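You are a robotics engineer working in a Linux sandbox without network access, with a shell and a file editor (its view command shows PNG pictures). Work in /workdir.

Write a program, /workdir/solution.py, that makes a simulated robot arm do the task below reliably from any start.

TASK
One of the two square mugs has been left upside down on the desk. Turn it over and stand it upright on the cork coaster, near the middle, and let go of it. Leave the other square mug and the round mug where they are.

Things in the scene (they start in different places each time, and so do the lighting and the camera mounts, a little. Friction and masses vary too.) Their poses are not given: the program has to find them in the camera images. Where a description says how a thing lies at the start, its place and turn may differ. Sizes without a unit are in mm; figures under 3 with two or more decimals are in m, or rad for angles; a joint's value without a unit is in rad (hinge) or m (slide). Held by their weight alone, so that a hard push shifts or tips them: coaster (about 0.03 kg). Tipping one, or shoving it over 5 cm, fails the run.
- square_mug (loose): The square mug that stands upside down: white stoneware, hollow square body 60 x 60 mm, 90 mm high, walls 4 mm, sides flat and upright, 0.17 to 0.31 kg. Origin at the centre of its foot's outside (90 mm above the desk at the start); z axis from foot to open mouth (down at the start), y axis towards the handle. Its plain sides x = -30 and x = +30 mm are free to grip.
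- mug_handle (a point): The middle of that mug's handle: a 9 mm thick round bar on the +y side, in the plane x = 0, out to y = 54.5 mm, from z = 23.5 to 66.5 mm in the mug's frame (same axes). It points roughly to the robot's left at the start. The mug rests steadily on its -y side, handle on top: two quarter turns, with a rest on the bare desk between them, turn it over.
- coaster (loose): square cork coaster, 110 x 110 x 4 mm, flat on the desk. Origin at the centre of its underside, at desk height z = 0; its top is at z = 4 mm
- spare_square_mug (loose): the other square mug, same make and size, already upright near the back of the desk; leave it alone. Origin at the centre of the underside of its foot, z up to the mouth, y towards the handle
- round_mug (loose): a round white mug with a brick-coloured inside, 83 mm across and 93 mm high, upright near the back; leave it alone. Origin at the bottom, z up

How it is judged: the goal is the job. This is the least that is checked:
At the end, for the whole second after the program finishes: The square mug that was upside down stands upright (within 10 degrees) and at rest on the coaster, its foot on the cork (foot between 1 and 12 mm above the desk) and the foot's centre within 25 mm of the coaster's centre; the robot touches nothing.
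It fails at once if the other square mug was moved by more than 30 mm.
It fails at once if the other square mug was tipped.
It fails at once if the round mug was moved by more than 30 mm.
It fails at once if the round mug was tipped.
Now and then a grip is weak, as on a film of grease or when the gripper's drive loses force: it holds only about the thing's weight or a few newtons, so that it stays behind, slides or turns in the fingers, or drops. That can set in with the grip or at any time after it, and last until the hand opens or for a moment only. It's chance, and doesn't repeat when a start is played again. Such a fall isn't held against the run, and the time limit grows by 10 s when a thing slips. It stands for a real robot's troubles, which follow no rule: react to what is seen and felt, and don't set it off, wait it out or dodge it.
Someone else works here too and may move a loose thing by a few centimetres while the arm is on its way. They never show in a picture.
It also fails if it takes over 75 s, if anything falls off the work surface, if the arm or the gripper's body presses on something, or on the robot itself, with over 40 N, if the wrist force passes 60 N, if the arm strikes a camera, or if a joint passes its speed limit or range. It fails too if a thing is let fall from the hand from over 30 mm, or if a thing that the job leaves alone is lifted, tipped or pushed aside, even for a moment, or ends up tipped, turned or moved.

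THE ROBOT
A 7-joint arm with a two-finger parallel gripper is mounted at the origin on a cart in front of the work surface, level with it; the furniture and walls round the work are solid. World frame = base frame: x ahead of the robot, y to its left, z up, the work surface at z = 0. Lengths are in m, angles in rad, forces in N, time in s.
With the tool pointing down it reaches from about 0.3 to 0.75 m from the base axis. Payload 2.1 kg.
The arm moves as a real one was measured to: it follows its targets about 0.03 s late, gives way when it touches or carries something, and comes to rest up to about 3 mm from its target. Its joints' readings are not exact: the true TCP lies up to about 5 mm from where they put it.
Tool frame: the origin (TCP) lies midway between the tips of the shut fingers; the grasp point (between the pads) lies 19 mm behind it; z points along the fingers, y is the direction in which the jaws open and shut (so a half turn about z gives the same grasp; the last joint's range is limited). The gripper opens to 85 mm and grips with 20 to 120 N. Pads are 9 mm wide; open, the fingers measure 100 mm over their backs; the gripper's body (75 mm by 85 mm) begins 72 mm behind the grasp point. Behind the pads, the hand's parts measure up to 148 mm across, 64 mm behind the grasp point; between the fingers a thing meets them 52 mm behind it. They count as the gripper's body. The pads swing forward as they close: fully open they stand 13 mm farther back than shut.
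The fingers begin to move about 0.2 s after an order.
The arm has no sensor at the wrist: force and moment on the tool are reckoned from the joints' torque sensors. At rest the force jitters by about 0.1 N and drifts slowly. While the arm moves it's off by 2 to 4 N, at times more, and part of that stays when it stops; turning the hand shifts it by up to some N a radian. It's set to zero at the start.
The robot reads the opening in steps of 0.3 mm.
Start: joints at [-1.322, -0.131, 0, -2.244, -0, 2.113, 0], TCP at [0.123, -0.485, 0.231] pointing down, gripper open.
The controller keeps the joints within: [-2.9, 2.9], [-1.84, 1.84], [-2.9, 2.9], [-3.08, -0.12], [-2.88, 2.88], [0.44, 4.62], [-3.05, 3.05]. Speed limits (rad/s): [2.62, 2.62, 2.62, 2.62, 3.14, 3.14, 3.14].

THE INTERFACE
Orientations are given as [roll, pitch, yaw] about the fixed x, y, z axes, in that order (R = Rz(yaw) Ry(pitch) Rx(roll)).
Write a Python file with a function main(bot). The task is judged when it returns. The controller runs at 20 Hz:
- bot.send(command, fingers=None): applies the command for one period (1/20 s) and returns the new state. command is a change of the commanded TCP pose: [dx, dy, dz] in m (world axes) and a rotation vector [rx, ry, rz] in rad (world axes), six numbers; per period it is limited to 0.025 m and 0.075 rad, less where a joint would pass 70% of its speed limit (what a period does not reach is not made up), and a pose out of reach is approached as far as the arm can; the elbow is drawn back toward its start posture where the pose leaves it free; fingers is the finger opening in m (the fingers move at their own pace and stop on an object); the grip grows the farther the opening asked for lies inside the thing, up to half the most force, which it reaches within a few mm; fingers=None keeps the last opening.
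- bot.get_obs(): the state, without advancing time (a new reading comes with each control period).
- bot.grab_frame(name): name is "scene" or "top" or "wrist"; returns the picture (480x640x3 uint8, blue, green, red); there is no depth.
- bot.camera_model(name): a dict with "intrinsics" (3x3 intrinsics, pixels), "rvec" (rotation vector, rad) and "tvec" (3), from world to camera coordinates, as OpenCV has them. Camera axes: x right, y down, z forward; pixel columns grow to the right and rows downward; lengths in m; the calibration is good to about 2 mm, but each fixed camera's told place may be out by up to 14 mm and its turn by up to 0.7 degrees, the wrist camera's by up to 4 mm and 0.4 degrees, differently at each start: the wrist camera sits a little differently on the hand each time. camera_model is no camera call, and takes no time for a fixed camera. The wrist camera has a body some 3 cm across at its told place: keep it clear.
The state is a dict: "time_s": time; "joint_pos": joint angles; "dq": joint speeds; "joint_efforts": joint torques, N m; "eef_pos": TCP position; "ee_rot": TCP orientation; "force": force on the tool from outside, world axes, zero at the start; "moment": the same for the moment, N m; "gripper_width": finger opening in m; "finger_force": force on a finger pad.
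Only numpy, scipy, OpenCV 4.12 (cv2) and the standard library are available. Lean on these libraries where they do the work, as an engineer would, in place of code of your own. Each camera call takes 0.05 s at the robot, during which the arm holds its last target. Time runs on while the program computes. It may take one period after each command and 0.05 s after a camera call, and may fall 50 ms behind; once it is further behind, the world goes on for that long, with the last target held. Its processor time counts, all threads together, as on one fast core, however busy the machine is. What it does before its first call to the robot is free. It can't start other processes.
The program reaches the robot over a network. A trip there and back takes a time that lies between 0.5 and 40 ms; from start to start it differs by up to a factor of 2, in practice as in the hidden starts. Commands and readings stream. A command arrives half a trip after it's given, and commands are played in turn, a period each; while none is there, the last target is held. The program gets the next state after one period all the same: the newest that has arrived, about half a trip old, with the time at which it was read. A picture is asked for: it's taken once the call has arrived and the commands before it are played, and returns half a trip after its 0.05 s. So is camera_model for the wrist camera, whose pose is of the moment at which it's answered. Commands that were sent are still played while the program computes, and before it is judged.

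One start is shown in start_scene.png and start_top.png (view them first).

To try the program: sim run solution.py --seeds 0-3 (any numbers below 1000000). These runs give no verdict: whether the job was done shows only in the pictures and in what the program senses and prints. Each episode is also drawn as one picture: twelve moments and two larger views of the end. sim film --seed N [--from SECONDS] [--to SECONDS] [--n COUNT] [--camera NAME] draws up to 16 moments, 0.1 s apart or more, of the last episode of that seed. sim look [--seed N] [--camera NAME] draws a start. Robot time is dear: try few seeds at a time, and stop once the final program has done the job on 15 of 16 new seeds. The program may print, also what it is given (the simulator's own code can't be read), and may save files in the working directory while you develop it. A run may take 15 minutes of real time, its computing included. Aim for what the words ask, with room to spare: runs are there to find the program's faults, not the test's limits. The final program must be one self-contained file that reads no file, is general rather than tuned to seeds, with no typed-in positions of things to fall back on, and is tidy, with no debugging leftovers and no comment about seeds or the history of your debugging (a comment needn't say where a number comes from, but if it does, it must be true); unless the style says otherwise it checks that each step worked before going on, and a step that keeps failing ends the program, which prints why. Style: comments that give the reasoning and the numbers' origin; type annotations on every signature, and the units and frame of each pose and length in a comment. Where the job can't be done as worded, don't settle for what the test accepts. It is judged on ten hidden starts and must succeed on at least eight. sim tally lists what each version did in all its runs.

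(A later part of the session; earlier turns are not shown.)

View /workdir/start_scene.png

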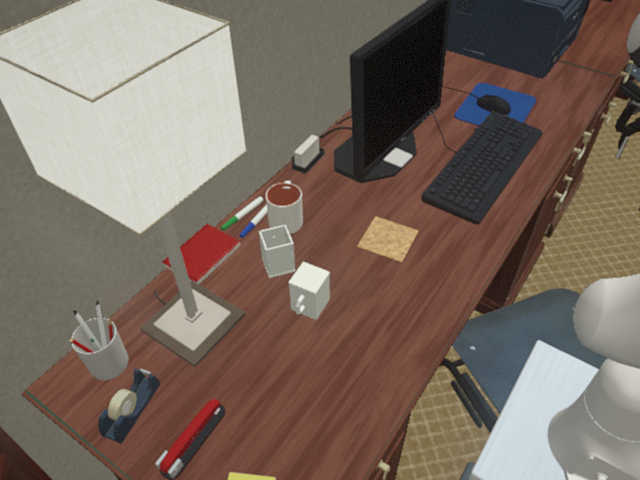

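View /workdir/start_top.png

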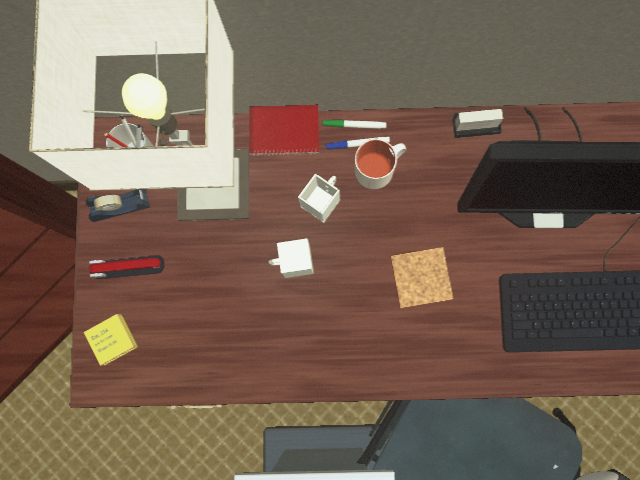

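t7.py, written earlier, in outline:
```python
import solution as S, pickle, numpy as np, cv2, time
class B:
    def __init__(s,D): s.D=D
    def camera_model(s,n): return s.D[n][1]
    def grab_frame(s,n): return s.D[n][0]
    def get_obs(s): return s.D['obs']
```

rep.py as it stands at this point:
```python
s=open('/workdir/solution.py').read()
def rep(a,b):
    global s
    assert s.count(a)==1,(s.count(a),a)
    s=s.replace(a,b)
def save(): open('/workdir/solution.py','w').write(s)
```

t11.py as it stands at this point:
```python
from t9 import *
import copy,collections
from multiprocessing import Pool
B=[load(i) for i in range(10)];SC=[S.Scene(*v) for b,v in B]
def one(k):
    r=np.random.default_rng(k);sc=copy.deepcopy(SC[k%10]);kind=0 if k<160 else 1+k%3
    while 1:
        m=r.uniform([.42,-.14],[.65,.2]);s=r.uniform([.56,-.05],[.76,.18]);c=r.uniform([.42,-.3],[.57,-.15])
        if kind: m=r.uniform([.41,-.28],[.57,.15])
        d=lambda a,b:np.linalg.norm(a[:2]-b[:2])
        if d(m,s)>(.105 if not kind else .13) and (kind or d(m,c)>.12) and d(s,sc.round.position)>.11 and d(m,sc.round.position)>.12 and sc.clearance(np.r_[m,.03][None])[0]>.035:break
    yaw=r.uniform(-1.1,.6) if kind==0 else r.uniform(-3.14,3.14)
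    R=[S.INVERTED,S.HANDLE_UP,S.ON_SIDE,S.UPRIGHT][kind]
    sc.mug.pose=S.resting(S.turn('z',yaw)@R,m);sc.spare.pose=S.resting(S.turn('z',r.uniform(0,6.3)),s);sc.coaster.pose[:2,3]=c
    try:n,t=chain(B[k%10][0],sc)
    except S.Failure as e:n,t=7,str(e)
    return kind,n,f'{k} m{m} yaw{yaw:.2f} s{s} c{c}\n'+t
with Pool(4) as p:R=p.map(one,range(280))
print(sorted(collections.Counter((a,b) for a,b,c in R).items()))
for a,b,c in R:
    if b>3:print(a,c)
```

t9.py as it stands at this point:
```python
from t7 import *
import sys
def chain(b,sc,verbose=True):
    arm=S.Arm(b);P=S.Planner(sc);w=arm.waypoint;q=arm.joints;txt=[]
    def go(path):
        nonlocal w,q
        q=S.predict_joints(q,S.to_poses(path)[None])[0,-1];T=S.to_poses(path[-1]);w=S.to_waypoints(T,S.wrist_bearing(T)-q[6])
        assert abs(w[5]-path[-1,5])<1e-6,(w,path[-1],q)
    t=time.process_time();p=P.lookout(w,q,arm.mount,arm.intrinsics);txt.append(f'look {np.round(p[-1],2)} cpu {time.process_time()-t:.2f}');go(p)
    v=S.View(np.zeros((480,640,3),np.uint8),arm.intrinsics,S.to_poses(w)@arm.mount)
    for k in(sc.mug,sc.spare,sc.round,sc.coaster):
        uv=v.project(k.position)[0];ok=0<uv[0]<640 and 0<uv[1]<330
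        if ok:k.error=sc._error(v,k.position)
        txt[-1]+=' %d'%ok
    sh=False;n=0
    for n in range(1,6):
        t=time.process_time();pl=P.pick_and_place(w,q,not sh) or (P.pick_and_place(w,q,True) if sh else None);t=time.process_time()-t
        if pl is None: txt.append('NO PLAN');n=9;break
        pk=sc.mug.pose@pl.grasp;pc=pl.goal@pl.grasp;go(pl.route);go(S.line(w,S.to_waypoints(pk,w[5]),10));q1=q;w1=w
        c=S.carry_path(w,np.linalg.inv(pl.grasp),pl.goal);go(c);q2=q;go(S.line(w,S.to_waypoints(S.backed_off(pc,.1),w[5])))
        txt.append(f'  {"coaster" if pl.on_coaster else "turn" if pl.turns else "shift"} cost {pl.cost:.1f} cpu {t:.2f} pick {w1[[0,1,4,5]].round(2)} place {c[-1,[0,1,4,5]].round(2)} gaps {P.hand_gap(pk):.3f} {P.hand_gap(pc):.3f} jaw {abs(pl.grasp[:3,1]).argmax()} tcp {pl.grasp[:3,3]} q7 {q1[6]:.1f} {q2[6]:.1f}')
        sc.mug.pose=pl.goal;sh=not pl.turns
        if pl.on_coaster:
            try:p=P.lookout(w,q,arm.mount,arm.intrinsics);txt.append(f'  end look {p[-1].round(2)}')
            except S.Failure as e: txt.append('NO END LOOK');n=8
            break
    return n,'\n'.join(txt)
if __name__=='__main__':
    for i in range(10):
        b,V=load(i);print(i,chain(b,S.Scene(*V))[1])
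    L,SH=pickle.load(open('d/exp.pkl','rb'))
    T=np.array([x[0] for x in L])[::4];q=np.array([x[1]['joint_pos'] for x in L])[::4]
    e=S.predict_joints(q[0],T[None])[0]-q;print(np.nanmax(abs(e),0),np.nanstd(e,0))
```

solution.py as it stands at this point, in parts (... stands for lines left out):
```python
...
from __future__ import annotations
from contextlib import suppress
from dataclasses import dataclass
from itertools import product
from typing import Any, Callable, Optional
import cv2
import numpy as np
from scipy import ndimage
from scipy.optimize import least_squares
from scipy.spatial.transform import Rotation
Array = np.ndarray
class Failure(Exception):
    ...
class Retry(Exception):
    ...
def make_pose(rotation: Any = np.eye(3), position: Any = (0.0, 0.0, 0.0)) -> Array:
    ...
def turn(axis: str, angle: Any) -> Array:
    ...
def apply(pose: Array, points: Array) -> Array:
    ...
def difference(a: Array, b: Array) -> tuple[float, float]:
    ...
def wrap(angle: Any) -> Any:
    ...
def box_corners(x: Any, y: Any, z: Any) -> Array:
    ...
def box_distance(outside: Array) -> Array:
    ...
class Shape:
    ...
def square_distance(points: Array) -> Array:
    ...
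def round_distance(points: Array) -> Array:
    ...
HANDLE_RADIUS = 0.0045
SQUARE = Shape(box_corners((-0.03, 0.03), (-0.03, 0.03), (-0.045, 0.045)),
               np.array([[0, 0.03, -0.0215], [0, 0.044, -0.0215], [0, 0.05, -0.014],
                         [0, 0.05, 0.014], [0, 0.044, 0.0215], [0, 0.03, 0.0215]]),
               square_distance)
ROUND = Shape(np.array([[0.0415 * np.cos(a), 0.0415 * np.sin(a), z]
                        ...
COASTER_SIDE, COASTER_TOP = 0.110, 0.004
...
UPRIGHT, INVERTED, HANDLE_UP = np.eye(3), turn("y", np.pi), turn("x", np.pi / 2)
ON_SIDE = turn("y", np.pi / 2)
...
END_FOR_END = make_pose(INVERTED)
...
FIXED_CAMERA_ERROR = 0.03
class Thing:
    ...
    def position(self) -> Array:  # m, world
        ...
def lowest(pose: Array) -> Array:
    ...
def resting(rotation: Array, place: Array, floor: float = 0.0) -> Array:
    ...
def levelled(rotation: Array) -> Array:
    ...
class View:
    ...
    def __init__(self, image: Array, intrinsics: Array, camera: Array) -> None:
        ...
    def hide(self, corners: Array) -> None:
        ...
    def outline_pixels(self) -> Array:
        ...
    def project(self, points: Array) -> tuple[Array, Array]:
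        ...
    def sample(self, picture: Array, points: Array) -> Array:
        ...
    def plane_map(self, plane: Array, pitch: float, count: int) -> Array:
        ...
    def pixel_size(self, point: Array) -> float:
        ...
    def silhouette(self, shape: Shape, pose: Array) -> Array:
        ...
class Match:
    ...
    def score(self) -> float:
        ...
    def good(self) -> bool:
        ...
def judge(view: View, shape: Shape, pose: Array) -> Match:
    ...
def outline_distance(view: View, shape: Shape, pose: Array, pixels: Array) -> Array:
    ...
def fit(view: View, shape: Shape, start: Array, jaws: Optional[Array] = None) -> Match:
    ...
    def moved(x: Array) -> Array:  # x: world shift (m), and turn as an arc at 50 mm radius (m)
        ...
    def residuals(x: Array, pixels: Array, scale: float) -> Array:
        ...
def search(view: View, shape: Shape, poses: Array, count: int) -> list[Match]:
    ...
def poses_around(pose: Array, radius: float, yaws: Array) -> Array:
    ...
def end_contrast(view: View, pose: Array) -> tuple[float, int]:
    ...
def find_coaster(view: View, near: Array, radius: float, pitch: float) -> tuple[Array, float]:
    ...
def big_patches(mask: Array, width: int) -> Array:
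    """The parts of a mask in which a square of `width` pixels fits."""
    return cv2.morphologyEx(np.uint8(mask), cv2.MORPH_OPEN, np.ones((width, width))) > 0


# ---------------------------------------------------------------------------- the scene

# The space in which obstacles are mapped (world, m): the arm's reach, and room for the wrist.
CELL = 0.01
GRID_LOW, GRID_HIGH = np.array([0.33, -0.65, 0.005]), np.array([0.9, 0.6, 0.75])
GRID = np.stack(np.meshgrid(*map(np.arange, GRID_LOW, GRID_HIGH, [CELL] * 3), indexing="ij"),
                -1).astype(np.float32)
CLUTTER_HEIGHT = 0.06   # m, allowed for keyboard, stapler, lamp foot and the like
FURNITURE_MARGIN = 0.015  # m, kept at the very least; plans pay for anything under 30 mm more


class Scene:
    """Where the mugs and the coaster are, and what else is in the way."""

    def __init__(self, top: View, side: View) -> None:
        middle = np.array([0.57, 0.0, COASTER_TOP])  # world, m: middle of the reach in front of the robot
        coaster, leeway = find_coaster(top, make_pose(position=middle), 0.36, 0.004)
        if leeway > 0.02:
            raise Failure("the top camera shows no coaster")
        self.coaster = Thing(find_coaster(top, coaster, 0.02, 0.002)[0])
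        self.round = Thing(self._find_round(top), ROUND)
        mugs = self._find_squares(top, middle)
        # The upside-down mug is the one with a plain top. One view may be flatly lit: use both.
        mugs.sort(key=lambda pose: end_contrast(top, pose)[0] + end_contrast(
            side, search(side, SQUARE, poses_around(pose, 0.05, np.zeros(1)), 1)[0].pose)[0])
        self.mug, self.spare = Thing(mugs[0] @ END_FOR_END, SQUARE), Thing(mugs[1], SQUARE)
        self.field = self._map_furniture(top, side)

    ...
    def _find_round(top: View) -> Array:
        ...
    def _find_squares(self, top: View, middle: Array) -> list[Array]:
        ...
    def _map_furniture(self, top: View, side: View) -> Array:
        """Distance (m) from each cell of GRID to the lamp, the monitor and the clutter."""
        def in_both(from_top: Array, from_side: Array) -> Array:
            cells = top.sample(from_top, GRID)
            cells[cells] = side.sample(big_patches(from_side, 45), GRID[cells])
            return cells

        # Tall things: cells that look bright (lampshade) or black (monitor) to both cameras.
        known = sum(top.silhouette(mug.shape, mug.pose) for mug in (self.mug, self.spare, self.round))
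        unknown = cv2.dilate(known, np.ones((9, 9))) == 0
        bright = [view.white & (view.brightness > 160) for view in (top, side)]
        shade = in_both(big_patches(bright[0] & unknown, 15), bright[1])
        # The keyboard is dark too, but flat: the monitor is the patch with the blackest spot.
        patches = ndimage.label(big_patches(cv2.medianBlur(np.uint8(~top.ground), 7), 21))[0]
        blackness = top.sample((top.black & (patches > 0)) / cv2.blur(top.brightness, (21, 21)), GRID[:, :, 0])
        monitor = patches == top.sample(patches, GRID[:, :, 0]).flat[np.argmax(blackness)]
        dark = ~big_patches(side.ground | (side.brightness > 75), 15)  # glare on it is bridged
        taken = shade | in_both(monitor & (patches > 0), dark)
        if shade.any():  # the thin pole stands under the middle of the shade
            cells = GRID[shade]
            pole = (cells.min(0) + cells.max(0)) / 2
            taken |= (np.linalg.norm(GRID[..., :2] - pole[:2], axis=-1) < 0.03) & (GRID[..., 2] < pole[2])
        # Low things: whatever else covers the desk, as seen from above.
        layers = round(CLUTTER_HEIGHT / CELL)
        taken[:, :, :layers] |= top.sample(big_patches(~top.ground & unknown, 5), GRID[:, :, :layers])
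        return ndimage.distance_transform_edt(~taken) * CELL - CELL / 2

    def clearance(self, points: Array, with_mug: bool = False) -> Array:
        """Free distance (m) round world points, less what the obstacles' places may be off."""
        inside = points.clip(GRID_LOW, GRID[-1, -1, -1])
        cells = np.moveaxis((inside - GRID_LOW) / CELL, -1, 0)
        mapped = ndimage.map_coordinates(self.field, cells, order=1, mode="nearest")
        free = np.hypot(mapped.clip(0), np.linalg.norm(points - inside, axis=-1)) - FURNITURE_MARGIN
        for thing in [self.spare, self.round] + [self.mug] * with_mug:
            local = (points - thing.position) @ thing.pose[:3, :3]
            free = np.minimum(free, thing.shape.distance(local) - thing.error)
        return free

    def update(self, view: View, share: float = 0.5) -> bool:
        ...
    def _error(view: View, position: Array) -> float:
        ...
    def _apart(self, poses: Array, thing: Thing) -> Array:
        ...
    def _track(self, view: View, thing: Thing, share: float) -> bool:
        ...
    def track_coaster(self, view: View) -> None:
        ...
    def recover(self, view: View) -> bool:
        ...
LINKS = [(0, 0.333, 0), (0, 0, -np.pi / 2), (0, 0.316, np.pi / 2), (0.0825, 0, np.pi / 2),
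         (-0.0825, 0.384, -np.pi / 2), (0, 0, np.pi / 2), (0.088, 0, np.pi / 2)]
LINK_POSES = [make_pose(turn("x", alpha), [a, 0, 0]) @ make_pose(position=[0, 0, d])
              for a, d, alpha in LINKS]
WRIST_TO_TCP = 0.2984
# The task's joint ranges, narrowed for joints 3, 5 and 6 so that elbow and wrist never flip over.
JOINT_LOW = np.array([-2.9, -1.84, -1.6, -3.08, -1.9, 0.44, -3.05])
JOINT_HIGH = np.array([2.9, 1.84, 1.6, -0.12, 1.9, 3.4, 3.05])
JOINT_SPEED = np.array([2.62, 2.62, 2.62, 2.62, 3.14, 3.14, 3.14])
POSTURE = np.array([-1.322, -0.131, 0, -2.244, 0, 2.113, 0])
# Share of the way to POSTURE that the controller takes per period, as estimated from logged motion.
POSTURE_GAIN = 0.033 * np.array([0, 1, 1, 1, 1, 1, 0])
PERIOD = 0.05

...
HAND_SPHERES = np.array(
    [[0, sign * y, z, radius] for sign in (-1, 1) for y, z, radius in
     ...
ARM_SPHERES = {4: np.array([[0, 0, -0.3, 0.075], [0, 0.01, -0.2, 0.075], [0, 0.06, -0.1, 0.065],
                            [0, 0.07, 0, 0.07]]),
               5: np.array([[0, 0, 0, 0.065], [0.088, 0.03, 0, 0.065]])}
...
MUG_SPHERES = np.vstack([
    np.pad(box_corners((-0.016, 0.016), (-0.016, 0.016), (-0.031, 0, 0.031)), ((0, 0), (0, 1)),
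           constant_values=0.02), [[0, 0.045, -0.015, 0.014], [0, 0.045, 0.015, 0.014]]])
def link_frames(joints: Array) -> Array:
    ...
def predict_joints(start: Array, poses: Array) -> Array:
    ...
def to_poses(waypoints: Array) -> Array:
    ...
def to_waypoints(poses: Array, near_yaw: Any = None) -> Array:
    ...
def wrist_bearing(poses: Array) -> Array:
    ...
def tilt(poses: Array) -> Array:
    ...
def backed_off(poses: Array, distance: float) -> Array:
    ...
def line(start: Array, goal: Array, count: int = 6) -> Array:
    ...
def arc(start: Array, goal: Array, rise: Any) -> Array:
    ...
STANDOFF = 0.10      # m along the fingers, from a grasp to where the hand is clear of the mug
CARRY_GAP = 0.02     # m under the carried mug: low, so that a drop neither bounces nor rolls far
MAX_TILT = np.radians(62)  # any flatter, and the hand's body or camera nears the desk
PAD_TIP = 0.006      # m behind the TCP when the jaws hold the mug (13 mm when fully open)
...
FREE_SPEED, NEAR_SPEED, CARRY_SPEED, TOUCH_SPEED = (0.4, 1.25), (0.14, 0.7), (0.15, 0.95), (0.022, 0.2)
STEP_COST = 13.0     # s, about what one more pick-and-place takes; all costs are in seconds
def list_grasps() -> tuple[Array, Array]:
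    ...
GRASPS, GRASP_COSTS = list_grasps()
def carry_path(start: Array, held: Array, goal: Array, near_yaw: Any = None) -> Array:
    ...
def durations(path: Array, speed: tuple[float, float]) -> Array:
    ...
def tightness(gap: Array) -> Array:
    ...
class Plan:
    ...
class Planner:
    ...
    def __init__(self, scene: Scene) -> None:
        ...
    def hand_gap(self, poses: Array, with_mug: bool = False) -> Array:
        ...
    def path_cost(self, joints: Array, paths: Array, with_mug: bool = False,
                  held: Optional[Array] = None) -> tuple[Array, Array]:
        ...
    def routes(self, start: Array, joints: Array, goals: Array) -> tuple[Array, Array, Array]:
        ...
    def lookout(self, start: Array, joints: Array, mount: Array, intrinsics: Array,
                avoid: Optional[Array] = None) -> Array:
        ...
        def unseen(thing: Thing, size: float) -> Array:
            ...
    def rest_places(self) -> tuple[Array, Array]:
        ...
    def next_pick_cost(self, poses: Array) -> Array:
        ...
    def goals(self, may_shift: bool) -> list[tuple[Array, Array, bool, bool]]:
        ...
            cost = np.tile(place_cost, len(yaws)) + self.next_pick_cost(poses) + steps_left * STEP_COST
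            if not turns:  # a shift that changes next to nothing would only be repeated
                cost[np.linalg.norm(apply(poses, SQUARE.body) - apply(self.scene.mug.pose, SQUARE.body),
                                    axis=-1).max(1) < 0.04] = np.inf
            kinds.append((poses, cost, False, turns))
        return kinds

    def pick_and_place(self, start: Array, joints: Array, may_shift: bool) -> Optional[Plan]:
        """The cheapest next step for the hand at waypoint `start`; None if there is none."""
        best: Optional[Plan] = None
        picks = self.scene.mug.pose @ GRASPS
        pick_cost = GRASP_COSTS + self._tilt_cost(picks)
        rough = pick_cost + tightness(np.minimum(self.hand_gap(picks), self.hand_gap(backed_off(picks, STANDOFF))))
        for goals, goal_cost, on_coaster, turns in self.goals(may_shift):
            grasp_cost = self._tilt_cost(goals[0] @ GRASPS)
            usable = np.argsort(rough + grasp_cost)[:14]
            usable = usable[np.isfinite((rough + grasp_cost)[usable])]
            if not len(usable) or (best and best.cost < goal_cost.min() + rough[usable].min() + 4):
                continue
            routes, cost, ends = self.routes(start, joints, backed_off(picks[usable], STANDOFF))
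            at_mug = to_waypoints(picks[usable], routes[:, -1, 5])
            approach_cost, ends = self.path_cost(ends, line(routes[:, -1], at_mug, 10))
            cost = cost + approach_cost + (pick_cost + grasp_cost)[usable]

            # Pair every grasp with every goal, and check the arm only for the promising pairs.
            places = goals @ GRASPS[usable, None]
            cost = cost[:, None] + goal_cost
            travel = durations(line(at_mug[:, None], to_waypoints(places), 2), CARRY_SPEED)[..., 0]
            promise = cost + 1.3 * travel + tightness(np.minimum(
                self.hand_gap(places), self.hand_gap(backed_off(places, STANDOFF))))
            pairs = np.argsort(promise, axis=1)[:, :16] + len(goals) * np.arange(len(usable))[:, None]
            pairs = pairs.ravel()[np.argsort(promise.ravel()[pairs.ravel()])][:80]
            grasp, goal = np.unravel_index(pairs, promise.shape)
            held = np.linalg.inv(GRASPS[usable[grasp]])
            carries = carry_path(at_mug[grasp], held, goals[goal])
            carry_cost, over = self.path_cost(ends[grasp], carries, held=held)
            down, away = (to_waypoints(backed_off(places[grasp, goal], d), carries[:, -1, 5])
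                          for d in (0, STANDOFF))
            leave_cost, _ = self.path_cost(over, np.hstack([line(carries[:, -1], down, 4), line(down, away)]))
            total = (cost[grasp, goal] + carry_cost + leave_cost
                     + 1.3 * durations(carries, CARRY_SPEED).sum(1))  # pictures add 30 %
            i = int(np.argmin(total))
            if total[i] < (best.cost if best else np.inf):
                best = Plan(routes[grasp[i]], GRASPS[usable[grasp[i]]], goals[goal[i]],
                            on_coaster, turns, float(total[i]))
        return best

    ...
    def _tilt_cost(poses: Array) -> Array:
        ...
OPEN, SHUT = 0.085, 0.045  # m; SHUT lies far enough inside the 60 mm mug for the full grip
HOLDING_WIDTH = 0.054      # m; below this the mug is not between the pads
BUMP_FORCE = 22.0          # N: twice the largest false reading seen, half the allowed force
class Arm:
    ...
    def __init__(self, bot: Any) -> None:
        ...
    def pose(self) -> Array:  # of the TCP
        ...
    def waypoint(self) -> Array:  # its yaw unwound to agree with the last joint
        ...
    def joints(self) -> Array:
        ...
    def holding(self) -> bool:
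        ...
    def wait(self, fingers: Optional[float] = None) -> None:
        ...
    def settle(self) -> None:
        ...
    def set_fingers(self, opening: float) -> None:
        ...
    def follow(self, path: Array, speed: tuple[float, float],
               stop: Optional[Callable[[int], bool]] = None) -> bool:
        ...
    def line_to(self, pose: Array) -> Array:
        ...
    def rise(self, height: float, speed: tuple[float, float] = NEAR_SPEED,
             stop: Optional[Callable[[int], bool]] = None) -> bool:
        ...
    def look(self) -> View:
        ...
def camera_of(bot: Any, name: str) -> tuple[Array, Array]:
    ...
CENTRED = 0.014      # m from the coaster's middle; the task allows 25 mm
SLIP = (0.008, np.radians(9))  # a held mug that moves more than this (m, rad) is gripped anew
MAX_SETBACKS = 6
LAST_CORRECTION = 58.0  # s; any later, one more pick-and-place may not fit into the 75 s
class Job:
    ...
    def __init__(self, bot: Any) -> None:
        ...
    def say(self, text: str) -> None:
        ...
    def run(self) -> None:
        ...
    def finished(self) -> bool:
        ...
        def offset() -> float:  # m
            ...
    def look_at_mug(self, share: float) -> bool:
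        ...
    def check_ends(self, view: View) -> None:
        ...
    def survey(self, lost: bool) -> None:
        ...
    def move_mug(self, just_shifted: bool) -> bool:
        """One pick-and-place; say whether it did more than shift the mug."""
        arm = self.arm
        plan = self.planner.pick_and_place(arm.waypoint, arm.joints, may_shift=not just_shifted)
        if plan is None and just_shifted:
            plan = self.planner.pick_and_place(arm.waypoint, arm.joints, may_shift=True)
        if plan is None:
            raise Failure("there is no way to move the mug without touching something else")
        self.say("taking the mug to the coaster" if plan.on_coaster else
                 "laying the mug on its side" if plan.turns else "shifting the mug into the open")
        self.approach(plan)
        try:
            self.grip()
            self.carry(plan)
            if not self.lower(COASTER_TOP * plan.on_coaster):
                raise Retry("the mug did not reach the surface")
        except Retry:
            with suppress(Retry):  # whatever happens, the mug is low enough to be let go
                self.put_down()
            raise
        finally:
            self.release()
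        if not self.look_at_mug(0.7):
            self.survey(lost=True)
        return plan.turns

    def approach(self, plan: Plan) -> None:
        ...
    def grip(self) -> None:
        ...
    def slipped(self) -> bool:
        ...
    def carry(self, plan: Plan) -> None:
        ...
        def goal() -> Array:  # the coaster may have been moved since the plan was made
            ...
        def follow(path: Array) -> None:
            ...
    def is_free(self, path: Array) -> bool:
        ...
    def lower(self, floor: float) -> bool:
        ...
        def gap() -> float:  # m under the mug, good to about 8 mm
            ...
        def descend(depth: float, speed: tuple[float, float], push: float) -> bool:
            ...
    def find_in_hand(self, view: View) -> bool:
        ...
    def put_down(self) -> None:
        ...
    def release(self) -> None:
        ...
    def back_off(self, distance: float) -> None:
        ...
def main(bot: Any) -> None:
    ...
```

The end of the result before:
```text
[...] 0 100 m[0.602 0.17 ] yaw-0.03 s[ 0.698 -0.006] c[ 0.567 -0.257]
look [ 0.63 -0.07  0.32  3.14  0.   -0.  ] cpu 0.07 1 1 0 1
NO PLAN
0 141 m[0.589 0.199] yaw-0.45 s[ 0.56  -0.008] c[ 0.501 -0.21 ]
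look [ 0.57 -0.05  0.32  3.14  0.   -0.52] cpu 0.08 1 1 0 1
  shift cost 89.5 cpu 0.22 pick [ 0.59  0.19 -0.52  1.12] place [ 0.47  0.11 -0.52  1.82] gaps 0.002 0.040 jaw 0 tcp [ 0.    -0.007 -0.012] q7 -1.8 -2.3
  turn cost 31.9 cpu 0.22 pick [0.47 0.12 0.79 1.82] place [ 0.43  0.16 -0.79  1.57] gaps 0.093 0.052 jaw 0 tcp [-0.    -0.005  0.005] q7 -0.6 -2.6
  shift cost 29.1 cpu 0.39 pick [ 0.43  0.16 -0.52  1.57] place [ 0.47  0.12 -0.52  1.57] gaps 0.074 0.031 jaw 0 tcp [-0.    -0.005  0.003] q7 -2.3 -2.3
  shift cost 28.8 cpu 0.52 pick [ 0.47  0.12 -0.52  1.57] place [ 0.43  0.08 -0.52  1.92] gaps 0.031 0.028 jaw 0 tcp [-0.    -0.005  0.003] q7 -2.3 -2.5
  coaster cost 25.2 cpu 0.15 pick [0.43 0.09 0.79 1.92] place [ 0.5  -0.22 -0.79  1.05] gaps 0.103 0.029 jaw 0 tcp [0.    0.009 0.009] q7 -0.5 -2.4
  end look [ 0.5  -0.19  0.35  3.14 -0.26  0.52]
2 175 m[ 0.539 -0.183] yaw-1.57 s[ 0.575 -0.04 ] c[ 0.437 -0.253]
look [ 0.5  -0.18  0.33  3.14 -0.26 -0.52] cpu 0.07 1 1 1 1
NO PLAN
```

```bash
cd /workdir; cat > t12.py <<'E'
from t9 import *
b,V=load(0);sc=S.Scene(*V);sc.coaster.pose[:2,3]=[.542,-.3];sc.spare.pose[:2,3]=[.669,.165];sc.spare.error=.006
P=S.Planner(sc);arm=S.Arm(b)
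sc.mug.pose=S.resting(S.turn('z',3.14)@S.HANDLE_UP,np.array([.47,-.04]))
home=np.array([.45,-.05,.2,np.pi,0,0]);q=S.predict_joints(arm.joints,S.to_poses(S.arc(arm.waypoint,home,0.))[None])[0,-1]
for gi in range(len(S.GRASPS)):
    G=S.GRASPS[gi];pk=sc.mug.pose@G
    if S.GRASP_COSTS[gi]>0 or abs(S.tilt(pk)-.785)>.01 or abs(S.tilt(G)-.785)>.01:continue
    w=S.to_waypoints(pk);q1=S.predict_joints(q,S.to_poses(S.arc(home,w,0.))[None])[0,-1];print('pick',w,q1)
    for yaw in np.radians(np.arange(0,360,20)):
        goal=S.resting(S.turn('z',yaw),sc.coaster.position,.004);h=np.linalg.inv(G);c=S.carry_path(w,h,goal);T=S.to_poses(c)
        Q=S.predict_joints(q1,T[None])[0];F=S.link_frames(np.nan_to_num(Q))
        print(c[-1,4:],P.path_cost(q1,c[None],held=h[None])[0],Q[-1],'hand %.3f %.3f'%(P.hand_gap(T).min(),P.hand_gap(goal@G)),[round((sc.clearance(S.apply(F[:,l],s[:,:3]))-s[:,3]).min(),3) for l,s in S.ARM_SPHERES.items()],'mug %.3f'%(sc.clearance(S.apply(T@h,S.MUG_SPHERES[:,:3]))-S.MUG_SPHERES[:,3]).min())
E
python3 t12.py | sed 's/np.float64//g'
```

```text
pick [ 0.47  -0.045  0.025  3.142  0.785  1.569] [ 0.203  0.381  0.058 -2.295 -0.977  2.138 -0.534]
[-0.785 -1.571] [inf] [ 0.707  0.764 -1.024 -2.192 -0.383  2.744  1.794] hand 0.041 0.045 [(0.094), (0.024)] mug 0.025
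[-0.785 -1.222] [inf] [nan nan nan nan nan nan nan] hand 0.044 0.041 [(0.102), (0.027)] mug 0.021
[-0.785 -0.873] [inf] [-0.316  0.515  0.117 -2.381  0.9    3.789 -0.328] hand 0.030 0.027 [(0.111), (0.031)] mug 0.020
[-0.785 -0.524] [inf] [nan nan nan nan nan nan nan] hand 0.019 0.015 [(0.093), (0.035)] mug 0.023
[-0.785 -0.175] [inf] [-0.69   0.337  0.182 -2.234  2.274  2.882 -2.58 ] hand 0.013 0.009 [(0.064), (0.033)] mug 0.028
[-0.785  0.175] [8.477] [-0.816  0.352  0.204 -2.247  1.646  2.666 -2.328] hand 0.015 0.005 [(0.067), (0.03)] mug 0.023
[-0.785  0.524] [2.797] [-0.868  0.427  0.151 -2.126  1.212  2.409 -2.264] hand 0.020 0.002 [(0.048), (0.028)] mug 0.021
[-0.785  0.873] [9.478] [-0.888  0.553  0.12  -1.902  0.898  2.14  -2.282] hand 0.026 0.011 [(0.024), (0.015)] mug 0.012
[-0.785  1.222] [inf] [-0.875  0.715  0.11  -1.604  0.659  1.862 -2.345] hand 0.004 0.010 [(-0.007), (-0.004)] mug 0.004
[-0.785  1.571] [inf] [-0.826  0.914  0.111 -1.233  0.466  1.569 -2.443] hand -0.032 -0.031 [(-0.048), (-0.034)] mug 0.003
[-0.785  1.92 ] [inf] [-0.739  1.21   0.114 -0.678  0.299  1.211 -2.573] hand -0.082 -0.077 [(-0.085), (-0.08)] mug 0.013
[-0.785  2.269] [inf] [nan nan nan nan nan nan nan] hand -0.085 -0.085 [(-0.085), (-0.08)] mug 0.020
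[-0.785  2.618] [inf] [nan nan nan nan nan nan nan] hand -0.085 -0.085 [(-0.085), (-0.08)] mug 0.023
[-0.785 -3.316] [inf] [nan nan nan nan nan nan nan] hand -0.085 -0.085 [(0.019), (-0.043)] mug 0.028
[-0.785 -2.967] [inf] [nan nan nan nan nan nan nan] hand -0.067 -0.065 [(0.064), (0.004)] mug 0.023
[-0.785 -2.618] [inf] [ 0.043  0.991 -0.48  -1.207 -0.176  1.593  2.322] hand -0.028 -0.026 [(0.074), (0.015)] mug 0.021
[-0.785 -2.269] [inf] [ 0.202  0.81  -0.541 -1.593 -0.338  1.936  2.19 ] hand -0.004 0.003 [(0.08), (0.02)] mug 0.021
[-0.785 -1.92 ] [5.336] [ 0.38   0.687 -0.68  -1.912 -0.493  2.288  2.077] hand 0.016 0.021 [(0.087), (0.022)] mug 0.025
pick [ 0.47  -0.045  0.025  3.142 -0.785 -1.572] [-0.281  0.448  0.554 -2.277 -1.135  1.98   2.69 ]
[0.785 1.571] [inf] [-0.196  0.436 -0.086 -2.105 -1.197  2.362 -0.87 ] hand -0.001 0.045 [(0.092), (-0.01)] mug 0.025
[0.785 1.92 ] [inf] [-0.252  0.353 -0.131 -2.241 -1.607  2.621 -0.826] hand 0.013 0.041 [(0.108), (0.003)] mug 0.021
[0.785 2.269] [inf] [nan nan nan nan nan nan nan] hand 0.022 0.027 [(0.122), (0.012)] mug 0.020
[0.785 2.618] [inf] [-0.766  0.355  0.23  -2.184 -2.937  2.964 -0.276] hand 0.019 0.015 [(0.13), (0.02)] mug 0.023
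[ 0.785 -3.316] [inf] [-0.834  0.352  0.326 -2.22   2.305  2.918  0.493] hand 0.013 0.009 [(0.062), (0.033)] mug 0.028
[ 0.785 -2.967] [7.696] [-0.96   0.367  0.355 -2.246  1.619  2.713  0.809] hand 0.015 0.005 [(0.068), (0.03)] mug 0.023
[ 0.785 -2.618] [2.797] [-0.987  0.437  0.279 -2.131  1.165  2.45   0.897] hand 0.020 0.002 [(0.052), (0.028)] mug 0.021
[ 0.785 -2.269] [9.478] [-0.986  0.561  0.228 -1.908  0.842  2.175  0.887] hand 0.026 0.011 [(0.028), (0.015)] mug 0.012
[ 0.785 -1.92 ] [inf] [-0.95   0.722  0.203 -1.609  0.601  1.888  0.826] hand 0.004 0.010 [(-0.003), (-0.004)] mug 0.004
[ 0.785 -1.571] [inf] [-0.878  0.919  0.19  -1.237  0.411  1.584  0.725] hand -0.032 -0.031 [(-0.045), (-0.034)] mug 0.003
[ 0.785 -1.222] [inf] [-0.764  1.213  0.177 -0.68   0.248  1.217  0.585] hand -0.082 -0.077 [(-0.085), (-0.08)] mug 0.013
[ 0.785 -0.873] [inf] [nan nan nan nan nan nan nan] hand -0.085 -0.085 [(-0.085), (-0.08)] mug 0.020
[ 0.785 -0.524] [inf] [nan nan nan nan nan nan nan] hand -0.085 -0.085 [(-0.085), (-0.08)] mug 0.023
[ 0.785 -0.175] [inf] [nan nan nan nan nan nan nan] hand -0.085 -0.085 [(-0.059), (-0.08)] mug 0.028
[0.785 0.175] [inf] [-0.31   1.303 -0.039 -0.503 -0.351  1.118 -0.551] hand -0.083 -0.065 [(-0.018), (-0.08)] mug 0.023
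[0.785 0.524] [inf] [-0.244  0.936 -0.03  -1.184 -0.505  1.519 -0.66 ] hand -0.055 -0.026 [(0.017), (-0.067)] mug 0.021
[0.785 0.873] [inf] [-0.198  0.732 -0.036 -1.565 -0.682  1.811 -0.766] hand -0.029 0.003 [(0.046), (-0.043)] mug 0.021
[0.785 1.222] [inf] [-0.181  0.566 -0.052 -1.871 -0.903  2.09  -0.839] hand -0.015 0.021 [(0.071), (-0.026)] mug 0.025
```

```bash
cd /workdir; python3 -c "
from t7 import *
L,SH=pickle.load(open('d/exp.pkl','rb'))
D=pickle.load(open('d/p9.pkl','rb'))
a=cv2.resize(D['scene'][0][340:480,100:280],None,fx=5,fy=5);b=cv2.resize(D['scene'][0][100:240,390:570],None,fx=5,fy=5)
b_,V=load(9)
for im,o,pts in((a,(100,340),[(0.573,0.30),(0.573,0.41)]),(b,(390,100),[(0.535,-0.395),(0.39,-0.395)])):
  for p in pts:
    P=np.array([[*p,z] for z in np.arange(0,.061,.01)]);uv=(V[1].project(P)[0]-o+.5)*5
    for u in uv: cv2.circle(im,tuple(map(int,u)),3,(0,255,0),-1)
cv2.imwrite('d/m.png',np.hstack([a,b]))
"
```

View /workdir/d/m.png

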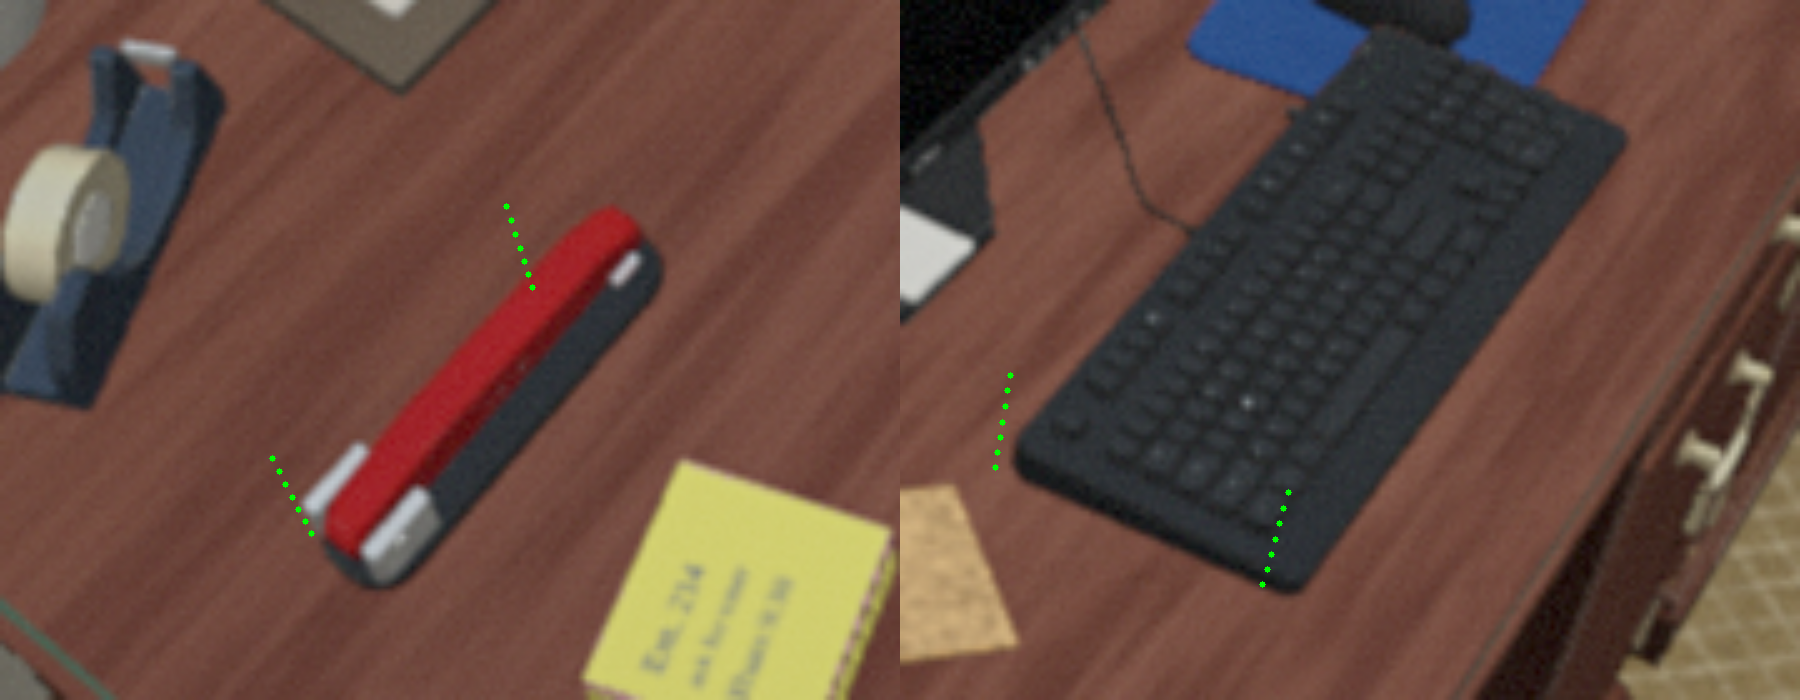

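```bash
cd /workdir; python3 - <<'E'
from rep import *
rep('''CLUTTER_HEIGHT = 0.06   # m, allowed for keyboard, stapler, lamp foot and the like
FURNITURE_MARGIN = 0.015  # m, kept at the very least; plans pay for anything under 30 mm more
''','''# Heights (m) of low things, judged from pictures: the dark keyboard, and the stapler and the rest.
DARK_CLUTTER_HEIGHT, CLUTTER_HEIGHT = 0.03, 0.05
# Least distance (m) from the mapped furniture; plans also pay for anything under 30 mm more.
# The map makes tall things a few cm too big, so as a last resort the margin is given up.
FURNITURE_MARGIN, LAST_RESORT_MARGIN = 0.015, -0.008
''')
rep('''        layers = round(CLUTTER_HEIGHT / CELL)
        taken[:, :, :layers] |= top.sample(big_patches(~top.ground & unknown, 5), GRID[:, :, :layers])
''','''        clutter = ~top.ground & unknown
        for mask, height in ((clutter, DARK_CLUTTER_HEIGHT), (clutter & ~top.black, CLUTTER_HEIGHT)):
            layers = round(height / CELL)
            taken[:, :, :layers] |= top.sample(big_patches(mask, 5), GRID[:, :, :layers])
''')
rep("axis=-1)) - FURNITURE_MARGIN","axis=-1)) - self.margin")
rep("        self.field = self._map_furniture(top, side)\n","        self.field, self.margin = self._map_furniture(top, side), FURNITURE_MARGIN\n")
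rep("1.9, 3.4, 3.05])","1.9, 3.25, 3.05])")
rep('''    def pick_and_place(self, start: Array, joints: Array, may_shift: bool) -> Optional[Plan]:
        """The cheapest next step for the hand at waypoint `start`; None if there is none."""
''','''    def pick_and_place(self, start: Array, joints: Array, just_shifted: bool) -> Plan:
        """The next step for the hand at waypoint `start`. Shifting twice running is the last choice."""
        for margin, may_shift in ((FURNITURE_MARGIN, not just_shifted),
                                  (LAST_RESORT_MARGIN, not just_shifted), (LAST_RESORT_MARGIN, True)):
            self.scene.margin = margin
            plan = self._cheapest(start, joints, may_shift)
            if plan:
                return plan
        raise Failure("there is no way to move the mug without touching something else")

    def _cheapest(self, start: Array, joints: Array, may_shift: bool) -> Optional[Plan]:
        """The cheapest pick-and-place, counting the steps after it; None if all are blocked."""
''')
rep('''        plan = self.planner.pick_and_place(arm.waypoint, arm.joints, may_shift=not just_shifted)
        if plan is None and just_shifted:
            plan = self.planner.pick_and_place(arm.waypoint, arm.joints, may_shift=True)
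        if plan is None:
            raise Failure("there is no way to move the mug without touching something else")
''','''        plan = self.planner.pick_and_place(arm.waypoint, arm.joints, just_shifted)
''')
save()
t=open('t9.py').read()
t=t.replace("pl=P.pick_and_place(w,q,not sh) or (P.pick_and_place(w,q,True) if sh else None);t=time.process_time()-t","pl=pp(P,w,q,sh);t=time.process_time()-t").replace("def chain","def pp(P,*a):\n    try:return P.pick_and_place(*a)\n    except S.Failure:return None\ndef chain").replace("q7 {q1[6]:.1f} {q2[6]:.1f}","q {q1[4:].round(1)} {q2[4:].round(1)} m{sc.margin}")
open('t9.py','w').write(t)
E
OMP_NUM_THREADS=1 python3 t11.py | cut -c1-220;OMP_NUM_THREADS=1 python3 t9.py | grep -v "end look"
```

```text
[((0, 2), 74), ((0, 3), 83), ((0, 4), 1), ((0, 5), 2), ((1, 1), 14), ((1, 2), 26), ((2, 1), 17), ((2, 2), 22), ((2, 3), 1), ((3, 1), 40)]
0 0 m[0.56  0.108] yaw0.36 s[0.669 0.165] c[ 0.542 -0.3  ]
look [ 0.51  0.    0.33  3.14 -0.26 -0.52] cpu 0.06 1 1 0 1
  shift cost 33.0 cpu 0.46 pick [ 0.56  0.11 -0.52 -1.21] place [ 0.55  0.05 -0.52 -1.21] gaps 0.028 0.049 jaw 0 tcp [ 0.     0.007 -0.012] q [-0.8  2.3  2.2] [-0.7  2.4  2.1] m0.015
  turn cost 20.6 cpu 0.21 pick [ 0.55  0.04 -1.05 -1.21] place [ 0.59 -0.12  0.52 -0.17] gaps 0.041 0.034 jaw 0 tcp [-0.    -0.005  0.003] q [-1.1  2.1  2.6] [-0.   1.6 -0. ] m0.015
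  shift cost 15.6 cpu 0.37 pick [ 0.59 -0.12  0.   -0.17] place [ 0.59 -0.08  0.   -0.52] gaps 0.062 0.077 jaw 0 tcp [-0.    -0.005 -0.   ] q [ 0.   2.5 -0. ] [0.  2.5 0.4] m0.015
  shift cost 14.8 cpu 0.71 pick [ 0.59 -0.08  0.   -0.52] place [ 0.59 -0.12  0.   -0.52] gaps 0.077 0.077 jaw 0 tcp [-0.    -0.005 -0.   ] q [0.  2.5 0.4] [0.  2.4 0.3] m-0.008
  shift cost 14.9 cpu 0.65 pick [ 0.59 -0.12  0.   -0.52] place [ 0.55 -0.12  0.   -0.87] gaps 0.077 0.077 jaw 0 tcp [-0.    -0.005 -0.   ] q [0.  2.5 0.3] [0.  2.5 0.6] m-0.008
0 100 m[0.602 0.17 ] yaw-0.03 s[ 0.698 -0.006] c[ 0.567 -0.257]
look [ 0.63 -0.07  0.32  3.14  0.   -0.  ] cpu 0.07 1 1 0 1
  shift cost 31.3 cpu 0.86 pick [ 0.6   0.17 -0.79  1.54] place [ 0.55  0.12 -0.79  1.89] gaps 0.027 0.043 jaw 0 tcp [-0.     0.005  0.005] q [ 0.9  2.3 -2.2] [ 0.6  2.  -2.4] m-0.008
  shift cost 29.0 cpu 0.83 pick [ 0.55  0.12 -0.79  1.89] place [ 0.51  0.08 -0.79  1.54] gaps 0.043 0.070 jaw 0 tcp [-0.     0.005  0.005] q [ 0.6  2.  -2.4] [ 0.9  2.2 -2.4] m-0.008
  turn cost 25.7 cpu 0.17 pick [0.51 0.08 0.79 1.54] place [ 0.47 -0.04 -0.79  1.57] gaps 0.076 0.067 jaw 0 tcp [-0.    -0.005  0.005] q [-0.7  2.  -0.6] [ 0.8  2.  -2.6] m0.015
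  coaster cost 5.8 cpu 0.14 pick [ 0.47 -0.04  0.79  1.57] place [ 0.57 -0.25 -0.79  0.52] gaps 0.067 0.050 jaw 0 tcp [-0.    -0.005 -0.005] q [-0.9  2.2 -0.6] [ 1.3  2.5 -2.3] m0.015
  end look [ 0.57 -0.16  0.35  3.14 -0.26 -1.05]
0 141 m[0.589 0.199] yaw-0.45 s[ 0.56  -0.008] c[ 0.501 -0.21 ]
look [ 0.57 -0.05  0.32  3.14  0.   -0.52] cpu 0.07 1 1 0 1
  shift cost 81.3 cpu 0.20 pick [ 0.59  0.19 -0.52  1.12] place [ 0.47  0.11 -0.52  1.82] gaps 0.008 0.040 jaw 0 tcp [ 0.    -0.007 -0.012] q [ 1.   2.7 -1.8] [ 0.6  2.3 -2.3] m0.015
  turn cost 31.9 cpu 0.21 pick [0.47 0.12 0.79 1.82] place [ 0.43  0.16 -0.79  1.57] gaps 0.103 0.052 jaw 0 tcp [-0.    -0.005  0.005] q [-0.8  2.1 -0.6] [ 1.2  2.3 -2.6] m0.015
  shift cost 29.1 cpu 0.39 pick [ 0.43  0.16 -0.52  1.57] place [ 0.47  0.12 -0.52  1.57] gaps 0.074 0.031 jaw 0 tcp [-0.    -0.005  0.003] q [ 1.   2.6 -2.3] [ 0.9  2.5 -2.3] m0.015
  shift cost 28.8 cpu 0.66 pick [ 0.47  0.12 -0.52  1.57] place [ 0.43  0.08 -0.52  1.92] gaps 0.031 0.028 jaw 0 tcp [-0.    -0.005  0.003] q [ 0.9  2.5 -2.3] [ 0.6  2.3 -2.5] m-0.008
  coaster cost 25.2 cpu 0.17 pick [0.43 0.09 0.79 1.92] place [ 0.5  -0.22 -0.79  1.05] gaps 0.103 0.060 jaw 0 tcp [0.    0.009 0.009] q [-1.   2.2 -0.5] [ 1.   2.  -2.4] m0.015
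  end look [ 0.5  -0.19  0.35  3.14 -0.26  0.52]
0 look [ 0.56 -0.01  0.34  3.14 -0.26 -0.  ] cpu 0.05 1 1 1 1
  shift cost 29.0 cpu 0.17 pick [ 0.55  0.   -0.26  1.14] place [ 0.47  0.   -0.26  1.49] gaps 0.068 0.111 jaw 0 tcp [-0.     0.002  0.008] q [ 0.5  2.6 -1.6] [ 0.4  2.5 -2. ] m0.015
  turn cost 17.4 cpu 0.17 pick [ 0.47 -0.    0.79  1.49] place [ 0.47  0.   -0.79  1.57] gaps 0.104 0.067 jaw 0 tcp [-0.    -0.005  0.005] q [-0.8  2.1 -0.6] [ 0.9  2.1 -2.6] m0.015
  coaster cost 3.7 cpu 0.10 pick [ 0.47 -0.    0.79  1.57] place [ 0.56 -0.16 -0.79  1.05] gaps 0.067 0.060 jaw 0 tcp [-0.    -0.005 -0.005] q [-0.9  2.1 -0.6] [ 1.   2.2 -2.4] m0.015
1 look [ 0.45  0.07  0.33  3.14 -0.26 -0.  ] cpu 0.05 1 1 0 1
  turn cost 20.0 cpu 0.16 pick [ 0.48  0.19 -0.52 -1.11] place [ 0.43  0.01  1.05 -1.57] gaps 0.077 0.064 jaw 0 tcp [-0.    -0.003  0.005] q [-0.8  2.3  2.3] [0.9 1.8 0.4] m0.015
  coaster cost 4.0 cpu 0.11 pick [ 0.43 -0.   -0.79 -1.57] place [ 0.5  -0.21  0.79 -2.09] gaps 0.067 0.069 jaw 0 tcp [-0.    -0.005 -0.005] q [-0.9  2.1  2.7] [0.9 2.1 0.7] m0.015
2 look [ 0.56 -0.05  0.34  3.14 -0.26 -1.05] cpu 0.06 1 1 1 1
  shift cost 33.6 cpu 0.18 pick [ 0.6  -0.07  0.   -2.07] place [ 0.51  0.    0.   -1.37] gaps 0.025 0.091 jaw 0 tcp [ 0.    -0.    -0.005] q [-0.   2.4  2. ] [-0.   2.5  1.4] m0.015
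  turn cost 17.1 cpu 0.16 pick [ 0.51 -0.   -0.79 -1.37] place [ 0.43  0.    0.79 -1.57] gaps 0.097 0.067 jaw 0 tcp [-0.    -0.005  0.005] q [-1.   2.2  2.5] [0.9 2.1 0.5] m0.015
  coaster cost 3.7 cpu 0.15 pick [ 0.43 -0.   -0.79 -1.57] place [ 0.42 -0.17  0.79 -1.83] gaps 0.067 0.098 jaw 0 tcp [-0.    -0.005 -0.005] q [-0.9  2.1  2.7] [0.8 2.  0.5] m0.015
3 look [ 0.45 -0.13  0.33  3.14 -0.26 -1.05] cpu 0.08 1 1 1 1
  turn cost 21.1 cpu 0.23 pick [ 0.5  -0.13 -1.05 -1.86] place [ 0.43 -0.04  0.52 -1.57] gaps 0.065 0.074 jaw 0 tcp [-0.    -0.005  0.003] q [-0.8  1.8  2.6] [0.7 2.3 0.7] m0.015
  coaster cost 3.4 cpu 0.15 pick [ 0.43 -0.04 -0.79 -1.57] place [ 0.43 -0.24  0.79 -1.83] gaps 0.067 0.059 jaw 0 tcp [-0.    -0.005 -0.005] q [-1.   2.2  2.7] [0.7 1.9 0.5] m0.015
4 look [ 0.46 -0.12  0.32  3.14 -0.26 -1.05] cpu 0.08 1 1 1 1
  shift cost 30.1 cpu 0.25 pick [ 0.52 -0.06 -0.26  0.51] place [ 0.43 -0.04 -0.26  1.56] gaps 0.111 0.111 jaw 0 tcp [-0.     0.002  0.008] q [ 0.6  2.9 -1.2] [ 0.4  2.5 -2.1] m0.015
  turn cost 17.4 cpu 0.23 pick [ 0.43 -0.04  0.79  1.56] place [ 0.43 -0.04 -0.79  1.57] gaps 0.112 0.067 jaw 0 tcp [-0.    -0.005  0.005] q [-0.9  2.1 -0.5] [ 0.8  2.  -2.7] m0.015
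  coaster cost 3.6 cpu 0.15 pick [ 0.43 -0.04  0.79  1.57] place [ 0.46 -0.21 -0.79  1.31] gaps 0.067 0.048 jaw 0 tcp [-0.    -0.005 -0.005] q [-1.   2.2 -0.5] [ 0.8  1.9 -2.6] m0.015
5 look [ 0.42  0.    0.33  3.14 -0.26 -0.52] cpu 0.07 1 1 0 1
  turn cost 27.7 cpu 0.19 pick [ 0.47  0.07 -0.52 -1.85] place [ 0.43 -0.03  1.05 -1.57] gaps 0.035 0.064 jaw 0 tcp [-0.    -0.003  0.005] q [-0.5  2.1  2.6] [0.9 1.8 0.4] m0.015
  coaster cost 3.9 cpu 0.15 pick [ 0.43 -0.04 -0.79 -1.57] place [ 0.44 -0.21  0.79 -1.83] gaps 0.067 0.067 jaw 0 tcp [-0.    -0.005 -0.005] q [-1.   2.2  2.7] [0.8 1.9 0.5] m0.015
6 look [ 0.48 -0.08  0.33  3.14 -0.26 -1.05] cpu 0.07 1 1 1 1
  turn cost 17.6 cpu 0.15 pick [ 0.51 -0.06 -0.79 -1.68] place [ 0.43 -0.08  0.79 -1.57] gaps 0.070 0.067 jaw 0 tcp [-0.    -0.005  0.005] q [-0.8  2.1  2.5] [0.8 2.  0.5] m0.015
  coaster cost 3.9 cpu 0.12 pick [ 0.43 -0.08 -0.79 -1.57] place [ 0.51 -0.26  0.79 -2.36] gaps 0.067 0.049 jaw 0 tcp [-0.    -0.005 -0.005] q [-1.1  2.2  2.6] [1.1 2.2 0.8] m0.015
7 look [ 0.45 -0.14  0.33  3.14 -0.26 -1.05] cpu 0.07 1 1 1 1
  turn cost 19.8 cpu 0.21 pick [ 0.48 -0.12 -1.05 -1.91] place [ 0.43 -0.12  0.52 -1.57] gaps 0.057 0.074 jaw 0 tcp [-0.    -0.005  0.003] q [-0.8  1.8  2.6] [0.6 2.2 0.6] m0.015
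  coaster cost 3.5 cpu 0.15 pick [ 0.43 -0.12 -0.79 -1.57] place [ 0.49 -0.29  0.79 -2.09] gaps 0.067 0.046 jaw 0 tcp [-0.    -0.005 -0.005] q [-1.1  2.3  2.6] [0.8 2.  0.7] m0.015
8 look [ 0.47  0.02  0.34  3.14 -0.26  0.52] cpu 0.07 1 1 1 1
  shift cost 30.4 cpu 0.29 pick [ 0.45  0.04 -0.79  1.5 ] place [ 0.43 -0.04 -0.79  1.5 ] gaps 0.025 0.097 jaw 0 tcp [-0.     0.005  0.005] q [ 1.   2.2 -2.6] [ 0.8  2.1 -2.6] m0.015
  turn cost 17.9 cpu 0.16 pick [ 0.43 -0.04  0.79  1.5 ] place [ 0.43 -0.04 -0.79  1.57] gaps 0.037 0.067 jaw 0 tcp [-0.    -0.005  0.005] q [-0.9  2.1 -0.5] [ 0.8  2.  -2.7] m0.015
  coaster cost 3.8 cpu 0.10 pick [ 0.43 -0.04  0.79  1.57] place [ 0.54 -0.18 -0.79  1.05] gaps 0.033 0.061 jaw 0 tcp [-0.    -0.005 -0.005] q [-1.   2.2 -0.5] [ 1.   2.1 -2.4] m0.015
9 look [ 0.59 -0.02  0.33  3.14 -0.26 -0.52] cpu 0.04 1 1 1 1
  shift cost 62.6 cpu 0.17 pick [ 0.65  0.06 -0.52  1.3 ] place [ 0.55  0.   -0.52  2.35] gaps 0.009 0.078 jaw 0 tcp [-0.     0.003  0.005] q [ 0.7  2.5 -1.9] [ 0.2  1.9 -2.6] m0.015
  turn cost 23.1 cpu 0.15 pick [ 0.55 -0.    0.79  2.35] place [ 0.47 -0.04 -0.79  1.57] gaps 0.112 0.067 jaw 0 tcp [-0.    -0.005  0.005] q [-1.7  2.5 -0.6] [ 0.8  2.1 -2.6] m0.015
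  coaster cost 5.1 cpu 0.11 pick [ 0.47 -0.04  0.79  1.57] place [ 0.57 -0.27 -0.79  0.52] gaps 0.067 0.042 jaw 0 tcp [-0.    -0.005 -0.005] q [-0.9  2.2 -0.6] [ 1.2  2.5 -2.2] m0.015
[0.039 0.033 0.048 0.025 0.082 0.047 0.082] [0.013 0.01  0.013 0.008 0.017 0.012 0.02 ]
```

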